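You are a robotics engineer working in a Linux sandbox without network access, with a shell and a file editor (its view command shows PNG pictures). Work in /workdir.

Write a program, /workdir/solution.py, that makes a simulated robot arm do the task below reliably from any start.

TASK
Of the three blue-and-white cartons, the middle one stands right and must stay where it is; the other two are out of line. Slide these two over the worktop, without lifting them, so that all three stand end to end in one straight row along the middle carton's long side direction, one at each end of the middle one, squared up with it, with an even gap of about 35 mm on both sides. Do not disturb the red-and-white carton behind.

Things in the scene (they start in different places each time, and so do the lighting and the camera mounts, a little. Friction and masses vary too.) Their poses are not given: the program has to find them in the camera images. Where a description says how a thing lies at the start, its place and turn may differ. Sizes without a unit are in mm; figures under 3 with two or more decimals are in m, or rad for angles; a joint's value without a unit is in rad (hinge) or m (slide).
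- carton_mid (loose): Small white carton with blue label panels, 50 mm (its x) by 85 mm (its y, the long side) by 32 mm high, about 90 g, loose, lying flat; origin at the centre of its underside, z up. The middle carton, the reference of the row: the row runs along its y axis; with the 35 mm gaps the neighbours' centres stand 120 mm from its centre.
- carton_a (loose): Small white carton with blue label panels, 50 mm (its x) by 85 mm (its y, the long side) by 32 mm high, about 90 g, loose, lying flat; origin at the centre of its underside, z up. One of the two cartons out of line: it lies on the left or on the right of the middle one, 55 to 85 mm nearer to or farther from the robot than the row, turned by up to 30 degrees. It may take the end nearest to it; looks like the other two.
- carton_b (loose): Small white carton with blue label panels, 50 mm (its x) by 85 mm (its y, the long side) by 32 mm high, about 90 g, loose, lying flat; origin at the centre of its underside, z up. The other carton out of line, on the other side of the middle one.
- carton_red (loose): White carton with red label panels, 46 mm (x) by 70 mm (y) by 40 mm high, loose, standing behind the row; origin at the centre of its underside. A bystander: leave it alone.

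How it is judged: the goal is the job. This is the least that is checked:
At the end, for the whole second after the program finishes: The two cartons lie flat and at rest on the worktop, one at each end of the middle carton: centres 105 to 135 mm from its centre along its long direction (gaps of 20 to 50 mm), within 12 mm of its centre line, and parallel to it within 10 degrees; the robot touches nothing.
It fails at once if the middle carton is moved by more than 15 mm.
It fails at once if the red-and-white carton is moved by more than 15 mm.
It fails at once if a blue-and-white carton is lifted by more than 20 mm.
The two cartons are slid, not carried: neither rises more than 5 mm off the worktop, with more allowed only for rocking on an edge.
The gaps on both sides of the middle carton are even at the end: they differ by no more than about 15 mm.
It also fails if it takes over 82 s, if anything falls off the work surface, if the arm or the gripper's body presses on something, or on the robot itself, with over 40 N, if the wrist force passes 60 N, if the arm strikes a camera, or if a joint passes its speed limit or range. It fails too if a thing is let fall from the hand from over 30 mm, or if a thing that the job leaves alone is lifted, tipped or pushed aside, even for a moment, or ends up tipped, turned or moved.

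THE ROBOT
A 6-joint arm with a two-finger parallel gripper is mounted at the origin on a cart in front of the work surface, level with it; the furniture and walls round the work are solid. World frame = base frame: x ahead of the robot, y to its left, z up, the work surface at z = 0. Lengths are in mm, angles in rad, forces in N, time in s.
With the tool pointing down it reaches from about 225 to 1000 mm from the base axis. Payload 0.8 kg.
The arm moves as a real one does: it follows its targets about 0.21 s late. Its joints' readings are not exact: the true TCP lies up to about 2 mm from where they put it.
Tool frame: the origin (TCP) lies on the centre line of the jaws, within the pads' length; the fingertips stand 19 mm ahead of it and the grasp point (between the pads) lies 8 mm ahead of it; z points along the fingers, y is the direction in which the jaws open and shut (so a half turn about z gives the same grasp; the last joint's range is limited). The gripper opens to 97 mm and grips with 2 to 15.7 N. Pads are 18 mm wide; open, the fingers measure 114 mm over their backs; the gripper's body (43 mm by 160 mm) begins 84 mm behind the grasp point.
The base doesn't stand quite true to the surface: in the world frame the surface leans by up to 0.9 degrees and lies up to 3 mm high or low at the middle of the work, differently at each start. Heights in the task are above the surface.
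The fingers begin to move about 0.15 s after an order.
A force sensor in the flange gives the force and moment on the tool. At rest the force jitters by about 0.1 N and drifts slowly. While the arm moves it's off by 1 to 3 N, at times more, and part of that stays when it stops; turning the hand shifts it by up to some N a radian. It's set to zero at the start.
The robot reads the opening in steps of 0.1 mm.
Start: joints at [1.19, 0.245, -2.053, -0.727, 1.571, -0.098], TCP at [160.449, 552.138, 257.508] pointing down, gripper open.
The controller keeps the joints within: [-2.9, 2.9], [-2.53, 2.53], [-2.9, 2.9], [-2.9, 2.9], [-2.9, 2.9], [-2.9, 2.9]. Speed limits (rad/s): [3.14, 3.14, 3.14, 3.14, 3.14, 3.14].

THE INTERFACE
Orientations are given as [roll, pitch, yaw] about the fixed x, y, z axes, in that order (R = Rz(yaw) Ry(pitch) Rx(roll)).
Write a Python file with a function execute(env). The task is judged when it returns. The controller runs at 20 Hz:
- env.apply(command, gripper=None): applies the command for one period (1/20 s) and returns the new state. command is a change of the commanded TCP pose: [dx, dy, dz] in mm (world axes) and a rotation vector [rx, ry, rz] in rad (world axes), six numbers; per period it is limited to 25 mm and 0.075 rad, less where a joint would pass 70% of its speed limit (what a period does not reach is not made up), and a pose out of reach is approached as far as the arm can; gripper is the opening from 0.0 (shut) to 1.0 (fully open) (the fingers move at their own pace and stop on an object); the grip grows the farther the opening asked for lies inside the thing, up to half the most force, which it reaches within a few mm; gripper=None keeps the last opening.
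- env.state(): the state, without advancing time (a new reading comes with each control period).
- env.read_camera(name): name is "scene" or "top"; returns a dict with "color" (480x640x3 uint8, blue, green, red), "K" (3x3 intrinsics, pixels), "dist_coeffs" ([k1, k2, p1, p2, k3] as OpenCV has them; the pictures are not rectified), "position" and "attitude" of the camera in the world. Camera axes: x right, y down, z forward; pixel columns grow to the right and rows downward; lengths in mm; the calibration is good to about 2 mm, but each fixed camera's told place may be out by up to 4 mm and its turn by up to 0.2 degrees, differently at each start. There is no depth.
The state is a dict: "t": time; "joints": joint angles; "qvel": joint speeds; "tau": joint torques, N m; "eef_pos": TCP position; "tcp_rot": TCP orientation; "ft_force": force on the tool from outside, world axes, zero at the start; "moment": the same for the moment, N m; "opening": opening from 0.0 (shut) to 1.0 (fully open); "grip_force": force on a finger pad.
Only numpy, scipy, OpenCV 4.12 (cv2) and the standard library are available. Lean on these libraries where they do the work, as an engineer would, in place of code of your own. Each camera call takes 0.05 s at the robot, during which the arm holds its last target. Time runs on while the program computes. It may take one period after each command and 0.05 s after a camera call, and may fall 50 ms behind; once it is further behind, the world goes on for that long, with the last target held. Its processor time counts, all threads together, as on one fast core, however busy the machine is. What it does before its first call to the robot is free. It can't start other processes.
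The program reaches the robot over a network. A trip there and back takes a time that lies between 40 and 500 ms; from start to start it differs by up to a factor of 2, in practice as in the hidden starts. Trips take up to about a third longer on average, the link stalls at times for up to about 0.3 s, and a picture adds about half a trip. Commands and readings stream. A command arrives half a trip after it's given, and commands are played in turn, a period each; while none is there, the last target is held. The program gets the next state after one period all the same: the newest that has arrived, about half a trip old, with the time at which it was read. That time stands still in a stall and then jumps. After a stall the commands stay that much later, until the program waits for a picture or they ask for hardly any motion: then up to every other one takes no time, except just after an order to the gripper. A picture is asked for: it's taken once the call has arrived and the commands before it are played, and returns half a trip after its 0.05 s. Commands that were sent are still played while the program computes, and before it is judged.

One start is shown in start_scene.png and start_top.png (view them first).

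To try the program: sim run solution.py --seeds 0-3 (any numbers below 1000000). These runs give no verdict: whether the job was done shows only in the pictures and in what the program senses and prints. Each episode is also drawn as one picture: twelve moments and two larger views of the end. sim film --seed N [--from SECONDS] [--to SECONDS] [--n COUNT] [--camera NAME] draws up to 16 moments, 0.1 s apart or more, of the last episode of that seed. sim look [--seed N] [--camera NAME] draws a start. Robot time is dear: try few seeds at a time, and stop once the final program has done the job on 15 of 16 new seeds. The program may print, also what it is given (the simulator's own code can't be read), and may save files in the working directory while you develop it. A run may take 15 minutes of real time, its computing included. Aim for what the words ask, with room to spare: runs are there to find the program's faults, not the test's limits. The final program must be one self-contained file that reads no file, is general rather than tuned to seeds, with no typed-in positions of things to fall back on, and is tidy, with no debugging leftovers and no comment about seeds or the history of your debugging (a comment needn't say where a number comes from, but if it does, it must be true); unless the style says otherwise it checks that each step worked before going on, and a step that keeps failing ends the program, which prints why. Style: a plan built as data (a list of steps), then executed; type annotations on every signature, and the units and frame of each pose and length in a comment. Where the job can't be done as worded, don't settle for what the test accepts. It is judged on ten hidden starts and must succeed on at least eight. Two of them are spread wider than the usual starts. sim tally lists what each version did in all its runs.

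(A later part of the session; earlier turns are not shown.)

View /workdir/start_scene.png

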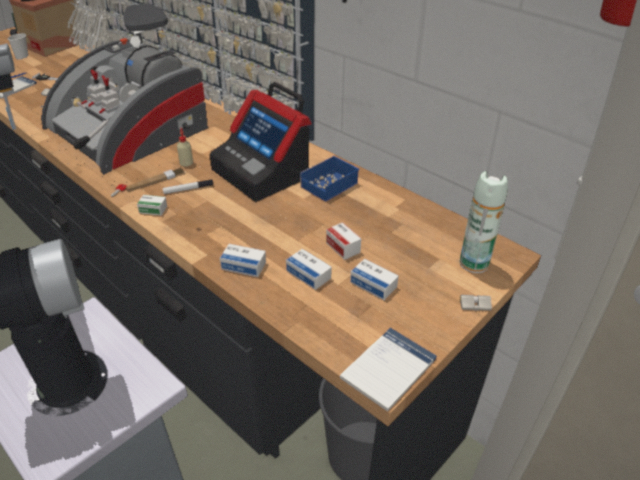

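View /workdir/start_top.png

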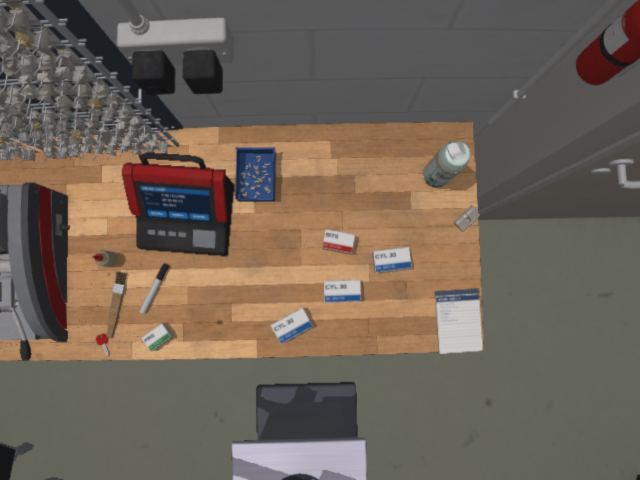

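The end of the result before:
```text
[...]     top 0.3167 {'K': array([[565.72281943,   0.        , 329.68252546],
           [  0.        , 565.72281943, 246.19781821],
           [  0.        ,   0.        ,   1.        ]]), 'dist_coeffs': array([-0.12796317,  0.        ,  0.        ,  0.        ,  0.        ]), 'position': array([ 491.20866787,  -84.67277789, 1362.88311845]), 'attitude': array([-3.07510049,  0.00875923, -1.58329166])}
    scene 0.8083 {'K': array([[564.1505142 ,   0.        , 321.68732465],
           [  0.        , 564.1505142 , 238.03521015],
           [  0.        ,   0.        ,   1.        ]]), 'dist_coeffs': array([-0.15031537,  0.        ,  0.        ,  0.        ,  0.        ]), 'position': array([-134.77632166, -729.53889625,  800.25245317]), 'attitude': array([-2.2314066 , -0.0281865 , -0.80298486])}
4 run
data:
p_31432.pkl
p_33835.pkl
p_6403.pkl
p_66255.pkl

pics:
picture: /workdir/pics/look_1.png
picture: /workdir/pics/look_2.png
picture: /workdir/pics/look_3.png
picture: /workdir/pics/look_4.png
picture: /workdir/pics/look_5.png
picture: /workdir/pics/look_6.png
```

```bash
cd /workdir; cat > v.py <<'E'
import cv2,pickle,glob,numpy as np
ims=[pickle.load(open(f,'rb')) for f in sorted(glob.glob('data/p_*'))]
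T=[d['top']['color'] for d in ims]+[cv2.imread(f'pics/look_{i}.png') for i in range(1,6)]
print([t.shape for t in T])
T=[cv2.resize(t[130:400,180:520],None,fx=1.8,fy=1.8,interpolation=cv2.INTER_CUBIC) for t in T]
cv2.imwrite('m.png',np.vstack([np.hstack(T[i:i+3]) for i in (0,3,6)]))
d=ims[0]
cv2.imwrite('z.png',np.vstack([cv2.resize(d['top']['color'][210:360,240:450],None,fx=6,fy=6,interpolation=cv2.INTER_CUBIC),cv2.resize(d['scene']['color'][200:330,210:420],None,fx=6,fy=6,interpolation=cv2.INTER_CUBIC)]))
print((d['top']['color'].astype(float)-d['top2']['color']).std())
E
python3 v.py
```

View /workdir/m.png

View /workdir/z.png

```text
[(480, 640, 3), (480, 640, 3), (480, 640, 3), (480, 640, 3), (480, 640, 3), (480, 640, 3), (480, 640, 3), (480, 640, 3), (480, 640, 3)]
0.6415513773655359
```

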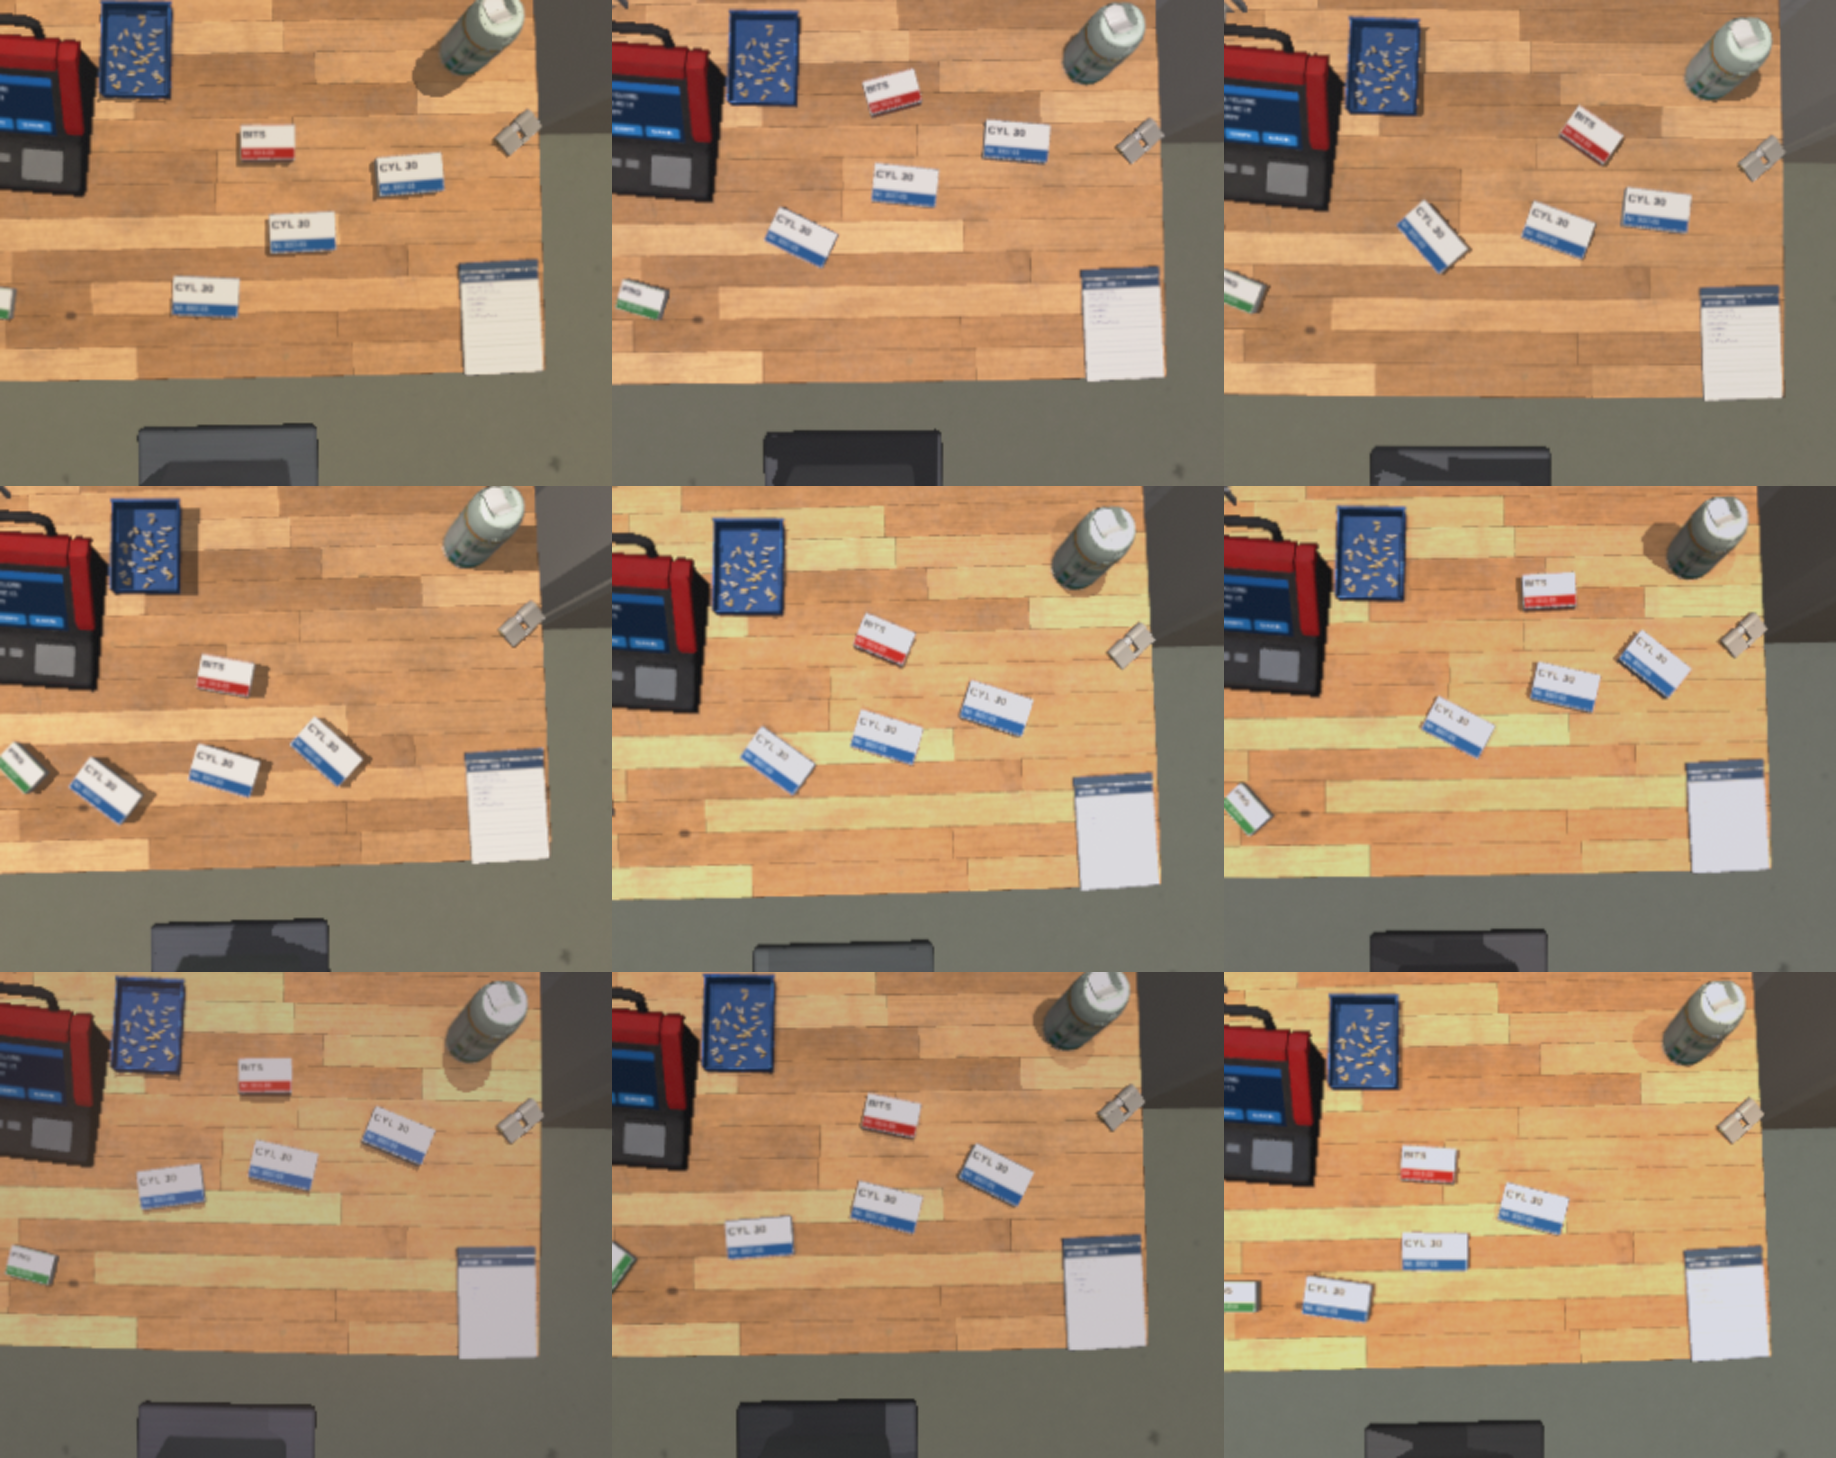

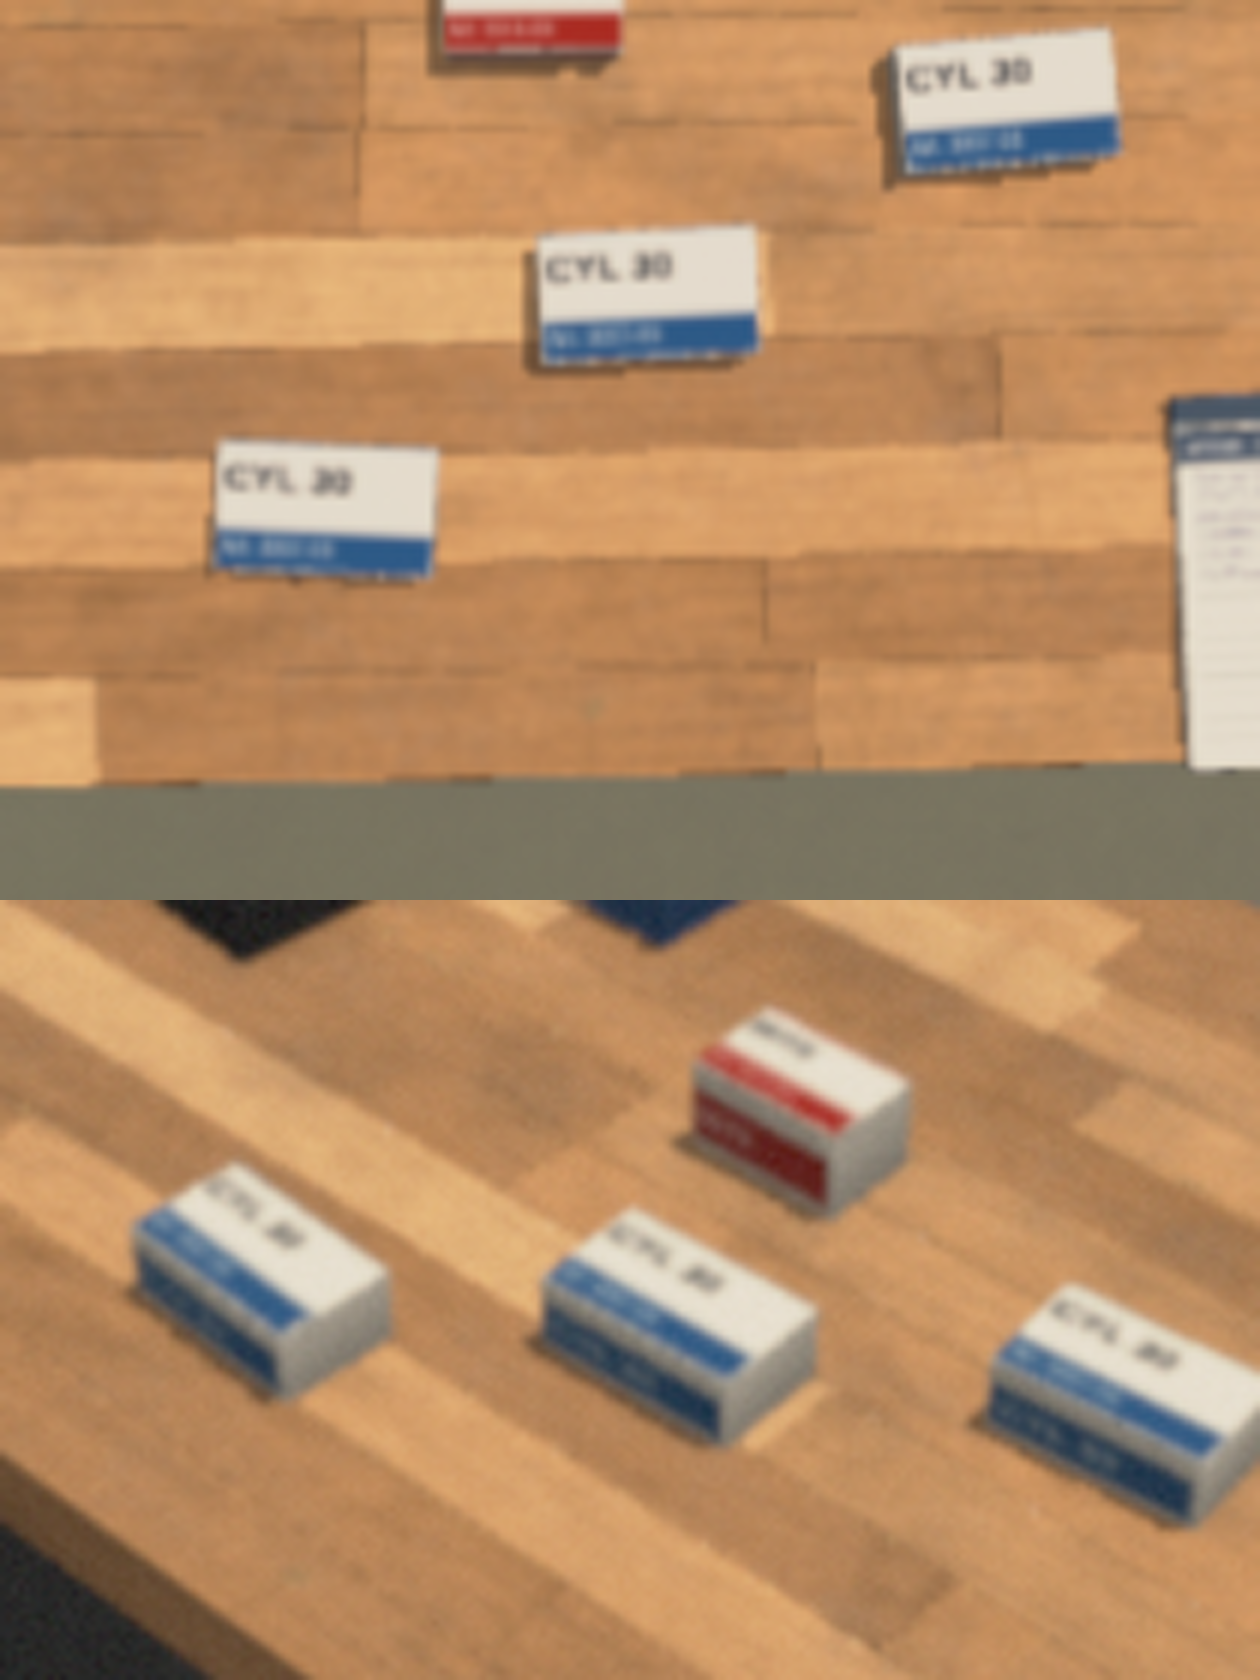

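```bash
cd /workdir; cat > solution.py <<'E'
"""Slide two cartons into a row with the middle one.

Each round takes a picture from above, builds a plan (a list of steps) for the carton that is
farthest from its place, and executes it: the jaws close lightly on the carton's long sides and
guide it over the worktop, leaning on it so that it never leaves the surface. The next picture
checks the result and shows the offset between camera and arm, which later rounds allow for.

Units are mm, rad, N and s. Poses are in the world (base) frame unless a comment says otherwise.
A planar pose is [x mm, y mm, yaw rad], the yaw being the direction of a carton's long side.
A tool pose is [x mm, y mm, z mm, yaw rad] of the TCP, pointing down, the yaw being that of its x axis.
"""
from dataclasses import dataclass
from itertools import product
from typing import Any, Optional, Union

import cv2
import numpy as np
from scipy.optimize import least_squares
from scipy.spatial.transform import Rotation
from scipy.special import expit

# Cartons and row.
LENGTH, WIDTH, HEIGHT = 85.0, 50.0, 32.0    # mm, carton frame
STRIPE_OFFSET = 17.0                        # mm, carton frame: centre to the middle of the blue stripe
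PITCH = LENGTH + 35.0                       # mm between centres along the row
AIM = (2.5, np.radians(2.0))                # mm, rad off its place: a carton is left as it is
ROW_SHIFT_LIMIT = 6.0                       # mm the middle carton may seem to move between pictures

# Gripper.
FULL_OPENING = 97.0                         # mm along tool y
FINGER_SIZE = (18.0, 8.5)                   # mm along tool x and y
FINGERTIP = 19.0                            # mm ahead of the TCP along tool z
SQUEEZE = 1.5                               # mm along tool y by which the opening is asked into the carton
RELEASE_OPENING = 68.0                      # mm along tool y

# Arm.
GRIP_Z = FINGERTIP + 11.0                   # mm, world z of the TCP: fingertips clear of a high worktop
HOVER_Z = FINGERTIP + 75.0                  # mm, world z of the TCP: fingertips above all cartons
LOOK_POSITION = (230.0, 250.0, 170.0)       # mm, world, TCP: the arm hides nothing on the worktop
SEAT_DEPTH = 0.5                            # mm down world z with which a slide begins
SINK_SLOPE = np.tan(np.radians(1.2))        # mm down world z per mm slid: more than the worktop leans
WRIST_OFFSET = 56.0                         # mm by which the TCP lies beside the plane of the arm
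WRIST_RANGE = 2.7                           # rad of the last joint that plans may use
TRAVEL, APPROACH, SLIDE = (260.0, 0.9), (60.0, 0.5), (40.0, 0.3)    # mean mm/s and rad/s
PERIOD = 0.05                               # s
FORCE_LIMIT = 28.0                          # N at the wrist
WAIT_LIMIT = 2.5                            # s for arm or fingers to come to rest
ENOUGH_ROOM = 16.0                          # mm of clearance in the world's xy plane
LAST_START = 61.0                           # s after which there is no time for another round
ATTEMPTS = 3


class StepFailed(Exception):
    """A step did not have its intended effect."""


# ---------------------------------------------------------------- geometry

def axes(yaw: float) -> np.ndarray:
    """Rows: the world's unit vectors along and across the direction yaw (rad)."""
    return np.array([[np.cos(yaw), np.sin(yaw)], [-np.sin(yaw), np.cos(yaw)]])


def wrap(angle: float, period: float) -> float:
    """The equivalent of angle (rad) that is nearest to zero."""
    return (angle + period / 2) % period - period / 2


def shifted(pose: np.ndarray, along: float, across: float) -> np.ndarray:
    """The planar pose (world) moved along and across (mm, its own frame)."""
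    return np.append(pose[:2] + np.array([along, across]) @ axes(pose[2]), pose[2])


def local(points: np.ndarray, pose: np.ndarray) -> np.ndarray:
    """World xy points (mm) as [along, across] (mm) in the frame of a planar pose."""
    return (points - pose[:2]) @ axes(pose[2]).T


def box_distance(points: np.ndarray, pose: np.ndarray,
                 size: tuple[float, float] = (LENGTH, WIDTH)) -> np.ndarray:
    """Distance (mm, negative inside) of world xy points from a rectangle (size in mm) at a planar pose."""
    excess = np.abs(local(points, pose)) - np.array(size) / 2
    along, across = excess[..., 0], excess[..., 1]
    return np.hypot(np.maximum(along, 0), np.maximum(across, 0)) + np.minimum(np.maximum(along, across), 0)


# ---------------------------------------------------------------- vision

class TopView:
    """A picture from the top camera, its pixels sorted into wood, blue and other things."""

    def __init__(self, shot: dict[str, Any]) -> None:
        self.shot = shot
        blue, green, red = cv2.split(shot["color"].astype(np.float32) + 1.0)
        ratio = blue / red
        warm = ((ratio < 0.72) & (green > 1.15 * blue) & (red > 60)).astype(np.uint8)
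        outlines, _ = cv2.findContours(cv2.morphologyEx(warm, cv2.MORPH_OPEN, np.ones((5, 5))),
                                       cv2.RETR_EXTERNAL, cv2.CHAIN_APPROX_SIMPLE)
        if not outlines:
            raise StepFailed("the worktop is not in the picture")
        worktop = cv2.fillConvexPoly(np.zeros_like(warm), cv2.convexHull(max(outlines, key=cv2.contourArea)), 1)
        worktop = cv2.erode(worktop, np.ones((9, 9))) > 0
        wood_ratio = float(np.median(ratio[worktop & (warm > 0)]))
        # Near zero on wood, lit or shaded, and about equally high on white and on blue.
        self.contrast = blue - wood_ratio * red
        self.things = worktop & (ratio > wood_ratio + 0.24)
        self.blue = worktop & (ratio > 1.35) & (blue > 1.12 * green)

    def to_world(self, pixels: np.ndarray, height: float) -> np.ndarray:
        """World xy (mm) at which the rays of pixels [column, row] reach world z = height (mm)."""
        ideal = cv2.undistortPoints(pixels.astype(np.float64).reshape(-1, 1, 2),
                                    self.shot["K"], self.shot["dist_coeffs"]).reshape(-1, 2)
        rays = Rotation.from_euler("xyz", self.shot["attitude"]).apply(np.c_[ideal, np.ones(len(ideal))])
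        origin = np.asarray(self.shot["position"])
        return origin[:2] + rays[:, :2] * (height - origin[2]) / rays[:, 2:]

    def cartons(self) -> list[np.ndarray]:
        """Planar poses (world) of the cartons, found by the blue stripe on their tops."""
        outlines, _ = cv2.findContours(cv2.morphologyEx(self.blue.astype(np.uint8), cv2.MORPH_CLOSE, np.ones((3, 3))),
                                       cv2.RETR_EXTERNAL, cv2.CHAIN_APPROX_NONE)
        found: list[np.ndarray] = []
        for outline in outlines:
            centre, size, degrees = cv2.minAreaRect(self.to_world(outline, HEIGHT).astype(np.float32))
            if not (0.5 * LENGTH < max(size) < 1.2 * LENGTH and min(size) < 0.65 * WIDTH):
                continue
            stripe = np.array([*centre, np.radians(degrees + 90 * (size[0] < size[1]))])
            surroundings = np.zeros(self.blue.shape, np.uint8)
            cv2.drawContours(surroundings, [outline], -1, 1, thickness=50)
            pose = self.fit_carton(stripe, cv2.findNonZero(surroundings).reshape(-1, 2))
            if pose is not None and all(box_distance(pose[:2], other) > 0 for other in found):
                found.append(pose)
        return found

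    def fit_carton(self, stripe: np.ndarray, pixels: np.ndarray) -> Optional[np.ndarray]:
        """Planar pose (world) of the carton with its stripe at this planar pose; None if it is no carton."""
        at_top, at_foot = self.to_world(pixels, HEIGHT), self.to_world(pixels, 0.0)
        contrast, thing = (image[pixels[:, 1], pixels[:, 0]] for image in (self.contrast, self.things))
        guesses = [shifted(stripe, 0.0, side * STRIPE_OFFSET) for side in (1, -1)]
        guess = guesses[np.argmax([thing[box_distance(at_top, pose) < 0].mean() for pose in guesses])]
        distance = box_distance(at_top, guess)
        near = distance < 12.0
        level = float(np.median(contrast[distance < 0]))

        def misfit(model: np.ndarray) -> np.ndarray:
            """Blurred box less picture; model: planar pose, then the contrasts of top, sides and wood."""
            top, foot = (expit(-box_distance(points[near], model[:3]) / 1.1) for points in (at_top, at_foot))
            return model[3] * top + model[4] * np.maximum(foot - top, 0) + model[5] - contrast[near]

        pose = least_squares(misfit, [*guess, level, level / 2, 0.0], x_scale=[1, 1, 0.03, 5, 5, 5],
                             loss="soft_l1", f_scale=10.0, ftol=1e-5, max_nfev=30).x[:3]
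        distance = box_distance(at_top, pose)
        inside, around = thing[distance < -2.0], thing[(distance > 6.0) & (distance < 12.0)]
        if min(inside.size, around.size) == 0 or inside.mean() < 0.9 or around.mean() > 0.25:
            return None
        return np.append(pose[:2], pose[2] % np.pi)

    def obstacles(self) -> np.ndarray:
        """World xy points (mm) on the outlines of all things on the worktop."""
        solid = cv2.medianBlur(self.things.astype(np.uint8), 3)
        return self.to_world(cv2.findNonZero(solid - cv2.erode(solid, np.ones((3, 3)))), HEIGHT)


@dataclass(frozen=True)
class Scene:
    """What the top camera sees; the sides are "left" and "right" as seen from the robot."""
    middle: np.ndarray                  # planar pose, world; its yaw points to the left
    outer: dict[str, np.ndarray]        # planar poses, world, by side
    obstacles: np.ndarray               # mm, world xy points

    def place(self, side: str) -> np.ndarray:
        """Planar pose (world) in which the carton of this side belongs."""
        return shifted(self.middle, PITCH if side == "left" else -PITCH, 0.0)

    def error(self, side: str) -> np.ndarray:
        """[along mm, across mm, turn rad] of the carton of this side in the frame of its place."""
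        pose, place = self.outer[side], self.place(side)
        return np.append(local(pose[:2], place), wrap(pose[2] - place[2], np.pi))

    def misplacement(self, side: str) -> float:
        """The carton's largest error as a multiple of what is aimed for."""
        return float(np.max(np.abs(self.error(side)) / [AIM[0], AIM[0], AIM[1]]))

    def describe(self) -> str:
        errors = {side: self.error(side) for side in self.outer}
        return "; ".join(f"{side} carton off by {along:+.1f} mm along, {across:+.1f} mm across, "
                         f"{np.degrees(turn):+.1f} deg" for side, (along, across, turn) in errors.items())


def look(env: Any) -> Scene:
    """Find the three cartons and put them in order along the row."""
    for _ in range(ATTEMPTS):
        view = TopView(env.read_camera("top"))
        poses = view.cartons()
        if len(poses) == 3:
            spans = [np.linalg.norm(poses[i - 1][:2] - poses[i - 2][:2]) for i in range(3)]
            middle = poses.pop(int(np.argmax(spans)))
            right, left = np.argsort([local(pose[:2], middle)[0] for pose in poses])
            return Scene(middle, {"left": poses[left], "right": poses[right]}, view.obstacles())
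    raise StepFailed(f"the top camera shows {len(poses)} blue-and-white cartons, not 3")


# ---------------------------------------------------------------- planning

@dataclass(frozen=True)
class Move:
    """Step: take the tool along straight lines through the waypoints."""
    name: str
    waypoints: list[np.ndarray]         # tool poses, world
    speed: tuple[float, float]          # mean mm/s and rad/s
    holding: bool = False               # whether the carton must still be in the jaws afterwards


@dataclass(frozen=True)
class Open:
    """Step: set the empty jaws to an opening."""
    name: str
    opening: float                      # mm along tool y


@dataclass(frozen=True)
class Grip:
    """Step: close the jaws lightly on the long sides of a carton."""
    name: str


Step = Union[Move, Open, Grip]


def room(obstacles: np.ndarray, pose: np.ndarray, size: tuple[float, float]) -> float:
    """Clearance (mm, at most ENOUGH_ROOM) of a rectangle (mm) at a planar pose from world xy points."""
    return float(box_distance(obstacles, pose, size).min(initial=ENOUGH_ROOM))


def finger_room(obstacles: np.ndarray, carton: np.ndarray, shift: float, opening: float) -> float:
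    """Clearance (mm) of fingers opening mm apart, shift mm along a carton at this planar pose (world)."""
    return min(room(obstacles, shifted(carton, shift, side * (opening + FINGER_SIZE[1]) / 2), FINGER_SIZE)
               for side in (1, -1))


def choose_grip(carton: np.ndarray, obstacles: np.ndarray) -> tuple[float, float]:
    """Shift along the carton (mm) and opening (mm) with the most room on both faces of the fingers."""
    options = list(product((0.0, 8.0, -8.0, 16.0, -16.0), (82.0, 78.0, 74.0, 70.0, 66.0)))
    scores = [min(finger_room(obstacles, carton, shift, opening), (opening - WIDTH) / 2) - 0.1 * abs(shift)
              for shift, opening in options]
    return options[int(np.argmax(scores))]


def choose_route(start: np.ndarray, goal: np.ndarray, shift: float, obstacles: np.ndarray) -> list[np.ndarray]:
    """Planar poses (world) of the carton from start to goal, bent where that gains clearance."""
    routes, scores = [], []
    for detour, progress, turned in product((0.0, 12.0, -12.0, 24.0, -24.0), (0.5, 0.15), (0.5, 1.0)):
        via = shifted(np.append(start[:2] + progress * (goal - start)[:2], goal[2]), detour, 0.0)
        via[2] = start[2] + turned * (goal[2] - start[2])
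        clearances = [min(room(obstacles, pose, (LENGTH, WIDTH)), finger_room(obstacles, pose, shift, WIDTH))
                      for pose in (*np.linspace(start, via, 5)[1:], *np.linspace(via, goal, 6)[1:-1])]
        routes.append([start, via, goal])
        scores.append(min(clearances) + 0.2 * np.mean(clearances) - 0.02 * abs(detour))
    return routes[int(np.argmax(scores))]


def choose_half_turn(hands: list[np.ndarray], present_yaw: float) -> float:
    """Multiple of pi (rad) to add to the hand's planar poses (world) so that the last joint stays in range."""
    x, y, yaw = np.transpose(hands)
    base_joint = np.arctan2(y, x) - np.arcsin(WRIST_OFFSET / np.hypot(x, y))
    turns = np.pi * np.arange(-2, 2)
    for turn in turns[np.argsort(np.abs(yaw[0] + turns - present_yaw))]:
        if np.abs(base_joint - yaw - turn).max() < WRIST_RANGE:
            return float(turn)
    raise StepFailed("the last joint cannot turn the carton that far")


def plan_withdrawal(tool: np.ndarray) -> list[Step]:
    """Steps that take the open hand from this tool pose (world) out of the camera's view."""
    look_yaw = np.clip(tool[3], -np.pi / 2, np.pi / 2)      # rad, world: keeps the last joint in range
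    return [Move("rise", [np.array([*tool[:2], max(tool[2], HOVER_Z), tool[3]])], APPROACH),
            Move("clear the view", [np.array([*LOOK_POSITION, look_yaw])], TRAVEL)]


def plan_slide(scene: Scene, side: str, offset: np.ndarray, present_yaw: float) -> list[Step]:
    """Steps that slide one carton to its place; offset (mm, world xy) turns camera into arm positions."""
    start = scene.outer[side]
    goal = np.append(scene.place(side)[:2], start[2] - scene.error(side)[2])
    distance = box_distance(scene.obstacles, start)
    obstacles = scene.obstacles[(distance > 8.0) & (distance < 150.0)]      # near, but not its own outline
    shift, opening = choose_grip(start, obstacles)
    hands = [shifted(pose, shift, 0.0) + [*offset, 0.0] for pose in choose_route(start, goal, shift, obstacles)]
    turn = choose_half_turn(hands, present_yaw)
    slid = np.cumsum(np.linalg.norm(np.diff(hands, axis=0)[:, :2], axis=1))
    heights = [GRIP_Z, *(GRIP_Z - SEAT_DEPTH - SINK_SLOPE * slid)]
    grip, *path = [np.array([x, y, z, yaw + turn]) for (x, y, yaw), z in zip(hands, heights)]
    return [Open("set the jaws", opening),
            Move("go above the carton", [np.array([*grip[:2], HOVER_Z, grip[3]])], TRAVEL),
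            Move("straddle the carton", [grip], APPROACH),
            Grip("grip the carton"),
            Move("slide the carton", [grip - [0.0, 0.0, SEAT_DEPTH, 0.0], *path], SLIDE, holding=True),
            Open("let go", RELEASE_OPENING),
            *plan_withdrawal(path[-1])]


# ---------------------------------------------------------------- execution

class Arm:
    """Executes steps and checks each one against the robot's readings."""

    def __init__(self, env: Any) -> None:
        self.env = env
        self.state = env.state()
        self.target = self.pose()       # commanded tool pose, world

    def pose(self) -> np.ndarray:
        """Measured tool pose (world)."""
        return np.append(self.state["eef_pos"], self.state["tcp_rot"][2])

    def opening(self) -> float:
        """Measured opening (mm along tool y)."""
        return self.state["opening"] * FULL_OPENING

    def holds_carton(self) -> bool:
        return abs(self.opening() - WIDTH) < 3.0 and self.state["grip_force"] > 1.0

    def hold_still(self, opening: Optional[float] = None) -> None:
        """Keep the target for one period, asking for an opening (mm along tool y) if one is given."""
        self.state = self.env.apply(np.zeros(6), None if opening is None else opening / FULL_OPENING)

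    def follow(self, step: Move) -> None:
        """Stream the step's path, easing in and out, and stop if the wrist force grows too high."""
        poses = np.array([self.target, *step.waypoints])
        legs = np.diff(poses, axis=0)
        durations = np.maximum(np.linalg.norm(legs[:, :3], axis=1) / step.speed[0], np.abs(legs[:, 3]) / step.speed[1])
        knots = np.append(0.0, np.cumsum(durations + 1e-6))
        limit = max(FORCE_LIMIT, np.linalg.norm(self.state["ft_force"]) + 5.0)     # N; lets the hand back off
        for phase in np.linspace(0, 1, int(knots[-1] / PERIOD) + 4)[1:]:
            target = np.array([np.interp(knots[-1] * phase ** 2 * (3 - 2 * phase), knots, axis) for axis in poses.T])
            change, self.target = target - self.target, target
            self.state = self.env.apply(np.array([*change[:3], 0.0, 0.0, change[3]]))
            force = np.linalg.norm(self.state["ft_force"])
            if force > limit:
                raise StepFailed(f"{step.name}: the hand met {force:.0f} N")

    def achieved(self, step: Step) -> bool:
        if isinstance(step, Open):
            return abs(self.opening() - step.opening) < 1.5
        if isinstance(step, Grip):
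            return self.holds_carton()
        miss = self.pose() - self.target
        arrived = np.linalg.norm(miss[:3]) < 3.0 and abs(wrap(miss[3], 2 * np.pi)) < 0.02
        at_rest = np.abs(self.state["qvel"]).max() < 0.015
        return bool(arrived and at_rest and (self.holds_carton() or not step.holding))

    def run(self, plan: list[Step]) -> None:
        """Execute the steps in turn, each one only after the one before is seen to have worked."""
        for step in plan:
            if isinstance(step, Move):
                self.follow(step)
            else:
                self.hold_still(step.opening if isinstance(step, Open) else WIDTH - SQUEEZE)
            for _ in range(round(WAIT_LIMIT / PERIOD)):
                if self.achieved(step):
                    break
                self.hold_still()
            else:
                raise StepFailed(f"{step.name}: tool at {self.pose().round(2)} for {self.target.round(2)}, "
                                 f"jaws at {self.opening():.1f} mm with {self.state['grip_force']:.1f} N")

    def recover(self) -> None:
        """After a failed step: ease off, let go, take up the measured pose as the target and withdraw."""
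        ease = np.clip(self.pose()[:3] - self.target[:3], -14.0, 14.0)      # mm, world
        self.state = self.env.apply(np.append(ease, np.zeros(3)), max(self.opening(), RELEASE_OPENING) / FULL_OPENING)
        for _ in range(round(1.5 / PERIOD)):
            self.hold_still()
        if self.holds_carton():
            raise StepFailed("the jaws do not let go")
        self.target = self.pose()
        self.run(plan_withdrawal(self.target))


def line_up(env: Any) -> Scene:
    """Slide cartons until both are seen in their places; returns the last scene."""
    arm = Arm(env)
    scene = look(env)
    row_centre = scene.middle[:2]       # mm, world xy
    offset = np.zeros(2)                # mm, world xy: position for the arm less position in the camera
    failures = 0
    while True:
        side = max(scene.outer, key=scene.misplacement)
        if scene.misplacement(side) <= 1.0:
            return scene
        if env.state()["t"] > LAST_START:
            raise StepFailed(f"no time for another slide: {scene.describe()}")
        print(f"Sliding the {side} carton: {scene.describe()}")
        plan = plan_slide(scene, side, offset, arm.target[3])
        try:
            arm.run(plan)
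        except StepFailed as failure:
            print(f"Step failed: {failure}")
            arm.recover()
            failures += 1
            if failures == ATTEMPTS:
                raise
            scene = look(env)
        else:
            scene = look(env)
            # The jaws centre the carton, so what error is left across the row is the camera's offset.
            offset -= scene.error(side)[1] * axes(scene.middle[2])[1]
        if np.linalg.norm(scene.middle[:2] - row_centre) > ROW_SHIFT_LIMIT:
            raise StepFailed("the middle carton is no longer where it stood")


def execute(env: Any) -> None:
    try:
        print(f"Done: {line_up(env).describe()}")
    except StepFailed as failure:
        print(f"Stopped: {failure}")
E
cat > tv.py <<'E'
import cv2,pickle,glob,numpy as np,time,sys
import solution as S
shots=[pickle.load(open(f,'rb'))['top'] for f in sorted(glob.glob('data/p_*'))]
shots+=[dict(shots[0],color=cv2.imread(f)) for f in sorted(glob.glob('pics/look_*.png'))+['start_top.png']]
class E:
    def __init__(s,x): s.x=x
    def read_camera(s,n): return s.x
def proj(sh,P):
    R=S.Rotation.from_euler('xyz',sh['attitude']).as_matrix()
    return cv2.projectPoints((np.array(P)-sh['position'])@R,np.zeros(3),np.zeros(3),sh['K'],sh['dist_coeffs'])[0].reshape(-1,2)
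T=[]
for sh in shots:
    t=time.process_time(); sc=S.look(E(sh)); t1=time.process_time()
    pl=[S.plan_slide(sc,s,np.zeros(2),1.29) for s in sc.outer]
    print(round(t1-t,3),round(time.process_time()-t1,3),sc.middle.round(2),sc.describe(),[p[0].opening for p in pl])
    im=cv2.resize(sh['color'][150:370,200:500],None,fx=2,fy=2,interpolation=cv2.INTER_CUBIC)
    f=lambda P:((proj(sh,P)-[200,150]+.5)*2-.5)
    for p in f(np.c_[sc.obstacles,np.full(len(sc.obstacles),32)]): cv2.circle(im,tuple(p.round().astype(int).tolist()),0,(255,0,255))
    for p in [sc.middle,*sc.outer.values()]:
        cv2.polylines(im,[(f([[*S.shifted(p,a*42.5,b*25)[:2],32] for a,b in((1,1),(1,-1),(-1,-1),(-1,1))])*16).astype(np.int32)],True,(0,255,0),1,cv2.LINE_AA,4)
    for p in pl: cv2.polylines(im,[f([w[:3] for w in p[4].waypoints]).astype(np.int32)],False,(0,0,255),1)
    T.append(im)
while len(T)%3: T.append(T[0]*0)
cv2.imwrite('m.png',np.vstack([np.hstack(T[i:i+3]) for i in range(0,len(T),3)]))
E
python3 tv.py
```

View /workdir/m.png

```text
0.038 0.026 [ 539.86 -123.32    1.6 ] left carton off by +9.2 mm along, +77.4 mm across, -5.2 deg; right carton off by -23.7 mm along, -68.7 mm across, +2.4 deg [82.0, 82.0]
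0.079 0.028 [ 612.57 -104.54    1.45] left carton off by +9.1 mm along, +82.6 mm across, -19.4 deg; right carton off by -20.9 mm along, -73.4 mm across, +0.9 deg [82.0, 82.0]
0.07 0.028 [ 574.4  -145.62    1.22] left carton off by +31.4 mm along, +64.9 mm across, -28.4 deg; right carton off by +7.8 mm along, -68.8 mm across, +13.0 deg [82.0, 82.0]
0.077 0.027 [486.74 -11.38   1.26] left carton off by +23.4 mm along, +70.1 mm across, -20.1 deg; right carton off by -2.4 mm along, -61.9 mm across, -25.6 deg [82.0, 82.0]
0.083 0.027 [516.   -86.81   1.26] left carton off by +7.2 mm along, +69.7 mm across, -18.5 deg; right carton off by -5.6 mm along, -76.6 mm across, -1.4 deg [82.0, 82.0]
0.05 0.028 [ 579.24 -173.87    1.33] left carton off by +3.4 mm along, +80.8 mm across, -14.5 deg; right carton off by +12.3 mm along, -54.8 mm across, -25.8 deg [82.0, 82.0]
0.044 0.029 [590.81 -98.75   1.33] left carton off by +14.9 mm along, +59.0 mm across, +20.0 deg; right carton off by -17.9 mm along, -70.6 mm across, -9.5 deg [82.0, 82.0]
0.076 0.028 [536.85 -86.97   1.31] left carton off by +30.1 mm along, +77.2 mm across, +18.3 deg; right carton off by -8.8 mm along, -74.5 mm across, -13.0 deg [82.0, 82.0]
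0.037 0.025 [481.46  -4.23   1.54] left carton off by +7.0 mm along, +63.0 mm across, -7.4 deg; right carton off by -5.7 mm along, -56.0 mm across, -13.7 deg [82.0, 82.0]
0.061 0.025 [ 509.16 -108.27    1.5 ] left carton off by +28.2 mm along, +66.1 mm across, -25.1 deg; right carton off by -6.9 mm along, -54.1 mm across, +24.0 deg [82.0, 82.0]
0.079 0.026 [ 465.34 -108.76    1.59] left carton off by +0.8 mm along, +76.3 mm across, +26.6 deg; right carton off by +1.2 mm along, -68.8 mm across, +4.6 deg [82.0, 82.0]
```

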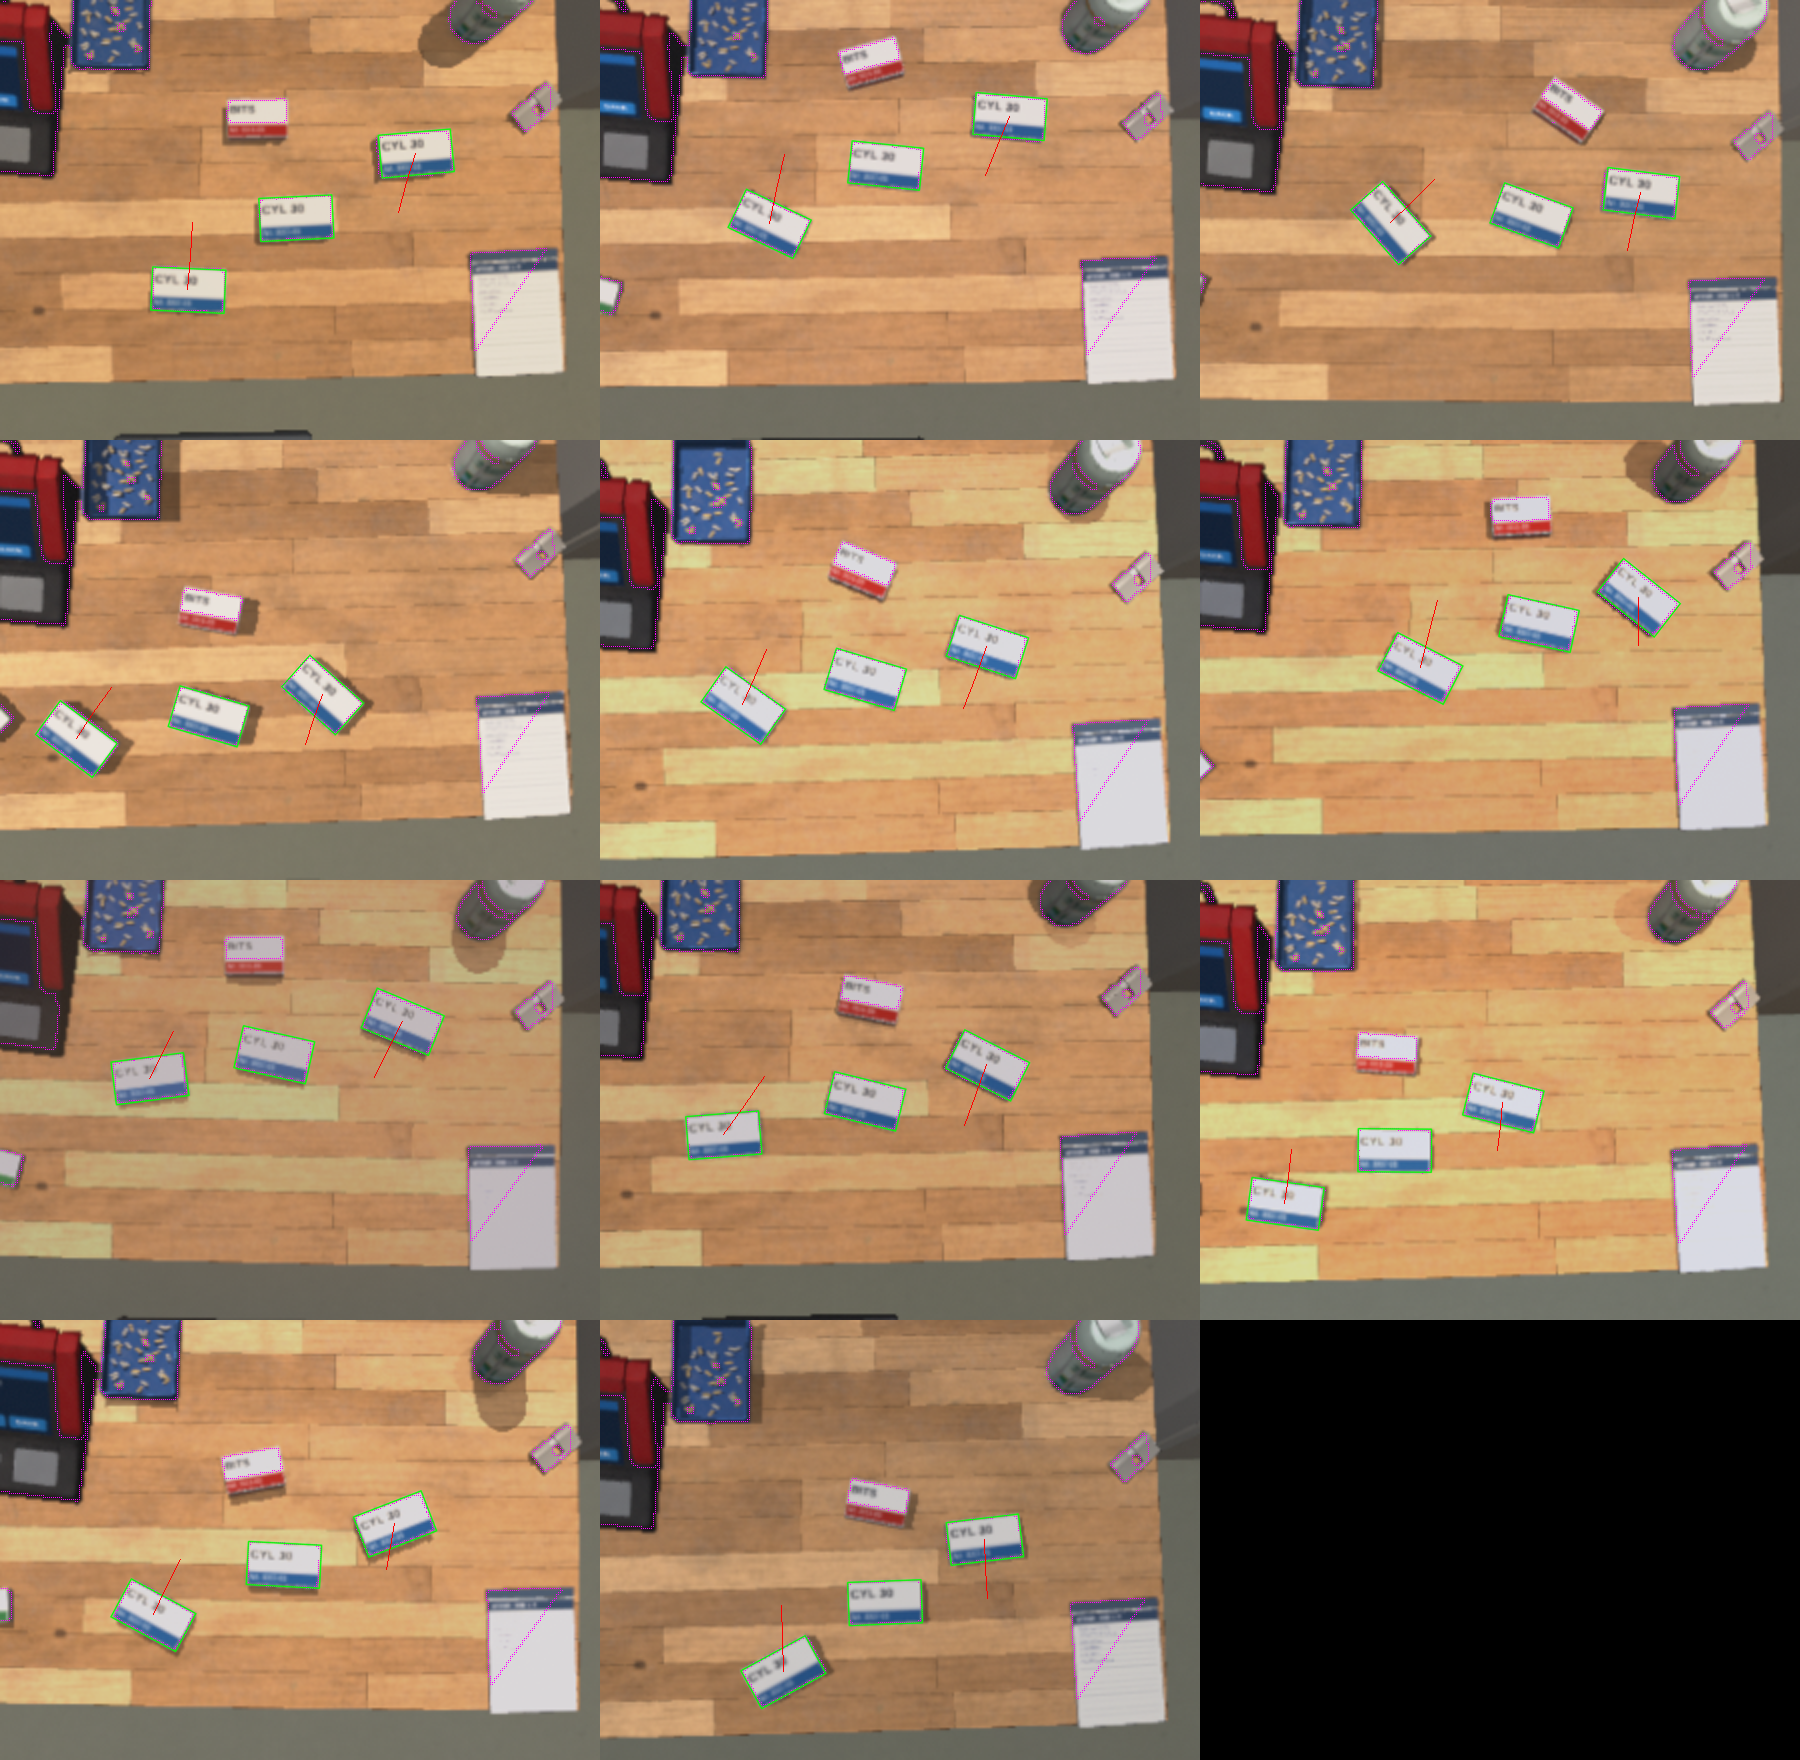

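```bash
cd /workdir; sed -i 's/self.things = worktop & (ratio > wood_ratio + 0.24)/self.things = worktop \& ((ratio > wood_ratio + 0.24) | (green < 0.55 * red))/' solution.py
cat > wrap.txt <<'E'

import pickle
_ex=execute
class _W:
    def __init__(s,e): s.e=e; s.log=[]; s.shots=[]; s.step=''
    def state(s): return s.e.state()
    def apply(s,c,g=None):
        st=s.e.apply(c,g); s.log.append((s.step,np.array(c),g,st)); return st
    def read_camera(s,n):
        x=s.e.read_camera(n); s.shots.append(x); return x
_run=Arm.run
def _r(self,plan):
    for st in plan:
        self.env.step=st.name; n=len(self.env.log)
        try: _run(self,[st])
        finally:
            F=np.array([l[3]['ft_force'] for l in self.env.log[n:]])
            print(f"  {st.name:22s} t={self.state['t']:.1f} miss={(self.pose()-self.target).round(2)} open={self.opening():.1f} g={self.state['grip_force']:.1f} F={F[-1].round(1)} max={np.linalg.norm(F,axis=1).max():.1f}")
Arm.run=_r
def execute(env):
    w=_W(env); _ex(w)
    k=int(w.shots[0]['color'].astype(int).sum())%100000; print('log',k)
    pickle.dump((w.log,w.shots,env.read_camera('scene')),open(f'data/r_{k}.pkl','wb'))
E
cat solution.py wrap.txt > dev.py; sim run dev.py --seeds 0
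```

```text
seed 0: ran (56.63 s, 0.12 s of it while the program computed)
  peaks (forces smoothed over 0.04 s; joint_speed as a share of its limit): {'wrist_N': 16.92, 'joint_speed': 0.31}
  printed:
    Sliding the right carton: left carton off by +31.4 mm along, +64.9 mm across, -28.4 deg; right carton off by +7.8 mm along, -68.8 mm across, +13.0 deg
      set the jaws           t=1.2 miss=[-0.01 -0.   -0.   -0.  ] open=83.0 g=0.0 F=[ 0. -0. -0.] max=0.3
      go above the carton    t=5.8 miss=[-0.24  1.09  0.99  0.  ] open=82.0 g=0.0 F=[-1.4  0.7 -0.1] max=3.8
      straddle the carton    t=7.7 miss=[0.26 0.41 1.34 0.  ] open=82.0 g=0.0 F=[-0.8  0.9 -0.2] max=2.8
      grip the carton        t=8.6 miss=[0.22 0.42 0.81 0.  ] open=50.1 g=7.8 F=[-1.2  0.5 -0.1] max=1.5
      slide the carton       t=12.9 miss=[ 6.23 -2.72  2.4   0.  ] open=50.2 g=7.9 F=[ 6.8 -1.6 14.2] max=17.4
    Step failed: slide the carton: tool at [ 539.81 -261.19   30.45    1.23] for [ 533.58 -258.47   28.05    1.22], jaws at 50.2 mm with 7.9 N
      rise                   t=16.4 miss=[ 0.29  0.64 -0.58  0.  ] open=68.0 g=0.0 F=[-0.2 -0.2  0.2] max=1.5
      clear the view         t=19.7 miss=[ 0.19 -0.31  0.1   0.  ] open=68.0 g=0.0 F=[0.4 0.8 0.1] max=3.4
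    Sliding the left carton: left carton off by +31.4 mm along, +64.9 mm across, -28.4 deg; right carton off by -0.4 mm along, -6.2 mm across, +0.7 deg
      set the jaws           t=21.0 miss=[0.45 0.53 0.51 0.  ] open=81.0 g=0.0 F=[0.5 0.3 0.3] max=0.8
      go above the carton    t=23.7 miss=[-0.32  1.25  0.35  0.  ] open=82.0 g=0.0 F=[ 2.7 -2.3  0.3] max=4.7
      straddle the carton    t=25.8 miss=[0.27 0.53 0.57 0.  ] open=82.0 g=0.0 F=[ 3.8 -1.7  0.9] max=5.3
      grip the carton        t=26.6 miss=[0.23 0.56 0.03 0.  ] open=50.1 g=7.8 F=[ 3.1 -1.6  0.2] max=4.2
      slide the carton       t=31.1 miss=[-0.93  3.03  1.49 -0.  ] open=50.1 g=7.9 F=[-4.2  5.4 14.2] max=17.0
    Step failed: slide the carton: tool at [614.25 -29.73  29.48   1.22] for [615.18 -32.76  27.99   1.22], jaws at 50.1 mm with 7.9 N
      rise                   t=34.6 miss=[0.18 1.23 0.28 0.  ] open=68.0 g=0.0 F=[0.2 0.  0.2] max=1.4
      clear the view         t=37.5 miss=[1.06 1.03 0.96 0.  ] open=68.0 g=0.0 F=[ 0.8 -0.3 -0.1] max=2.5
    Sliding the right carton: left carton off by +1.2 mm along, -0.6 mm across, +0.0 deg; right carton off by -0.4 mm along, -6.2 mm across, +0.7 deg
      set the jaws           t=38.9 miss=[0.4  1.22 0.9  0.  ] open=81.1 g=0.0 F=[ 0.8 -0.7 -0.2] max=1.3
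      go above the carton    t=42.1 miss=[-0.15  2.06  1.14  0.  ] open=82.0 g=0.0 F=[ 0.2  0.2 -0.5] max=2.9
      straddle the carton    t=44.1 miss=[0.5  1.18 1.41 0.  ] open=82.0 g=0.0 F=[ 0.4 -0.4  0.1] max=1.2
      grip the carton        t=45.0 miss=[0.45 1.21 0.92 0.  ] open=50.1 g=7.8 F=[ 0.4 -0.1 -0.2] max=0.7
      slide the carton       t=47.8 miss=[ 3.57 -0.55  1.53  0.  ] open=50.1 g=7.9 F=[ 4.3 -0.9  9.3] max=10.7
    Step failed: slide the carton: tool at [ 537.17 -259.03   30.9     1.23] for [ 533.6  -258.48   29.37    1.22], jaws at 50.1 mm with 7.9 N
      rise                   t=51.2 miss=[ 0.62  0.74 -0.34  0.  ] open=68.0 g=0.0 F=[-0.1 -0.2 -0.1] max=1.7
      clear the view         t=54.5 miss=[ 0.54 -0.14  0.28  0.  ] open=68.0 g=0.0 F=[ 0.7  0.6 -0.1] max=2.6
    Stopped: slide the carton: tool at [ 537.17 -259.03   30.9     1.23] for [ 533.6  -258.48   29.37    1.22], jaws at 50.1 mm with 7.9 N
    log 6403
seed 0 drawn, picture: /workdir/pics/film_5_0.png
1 run
```

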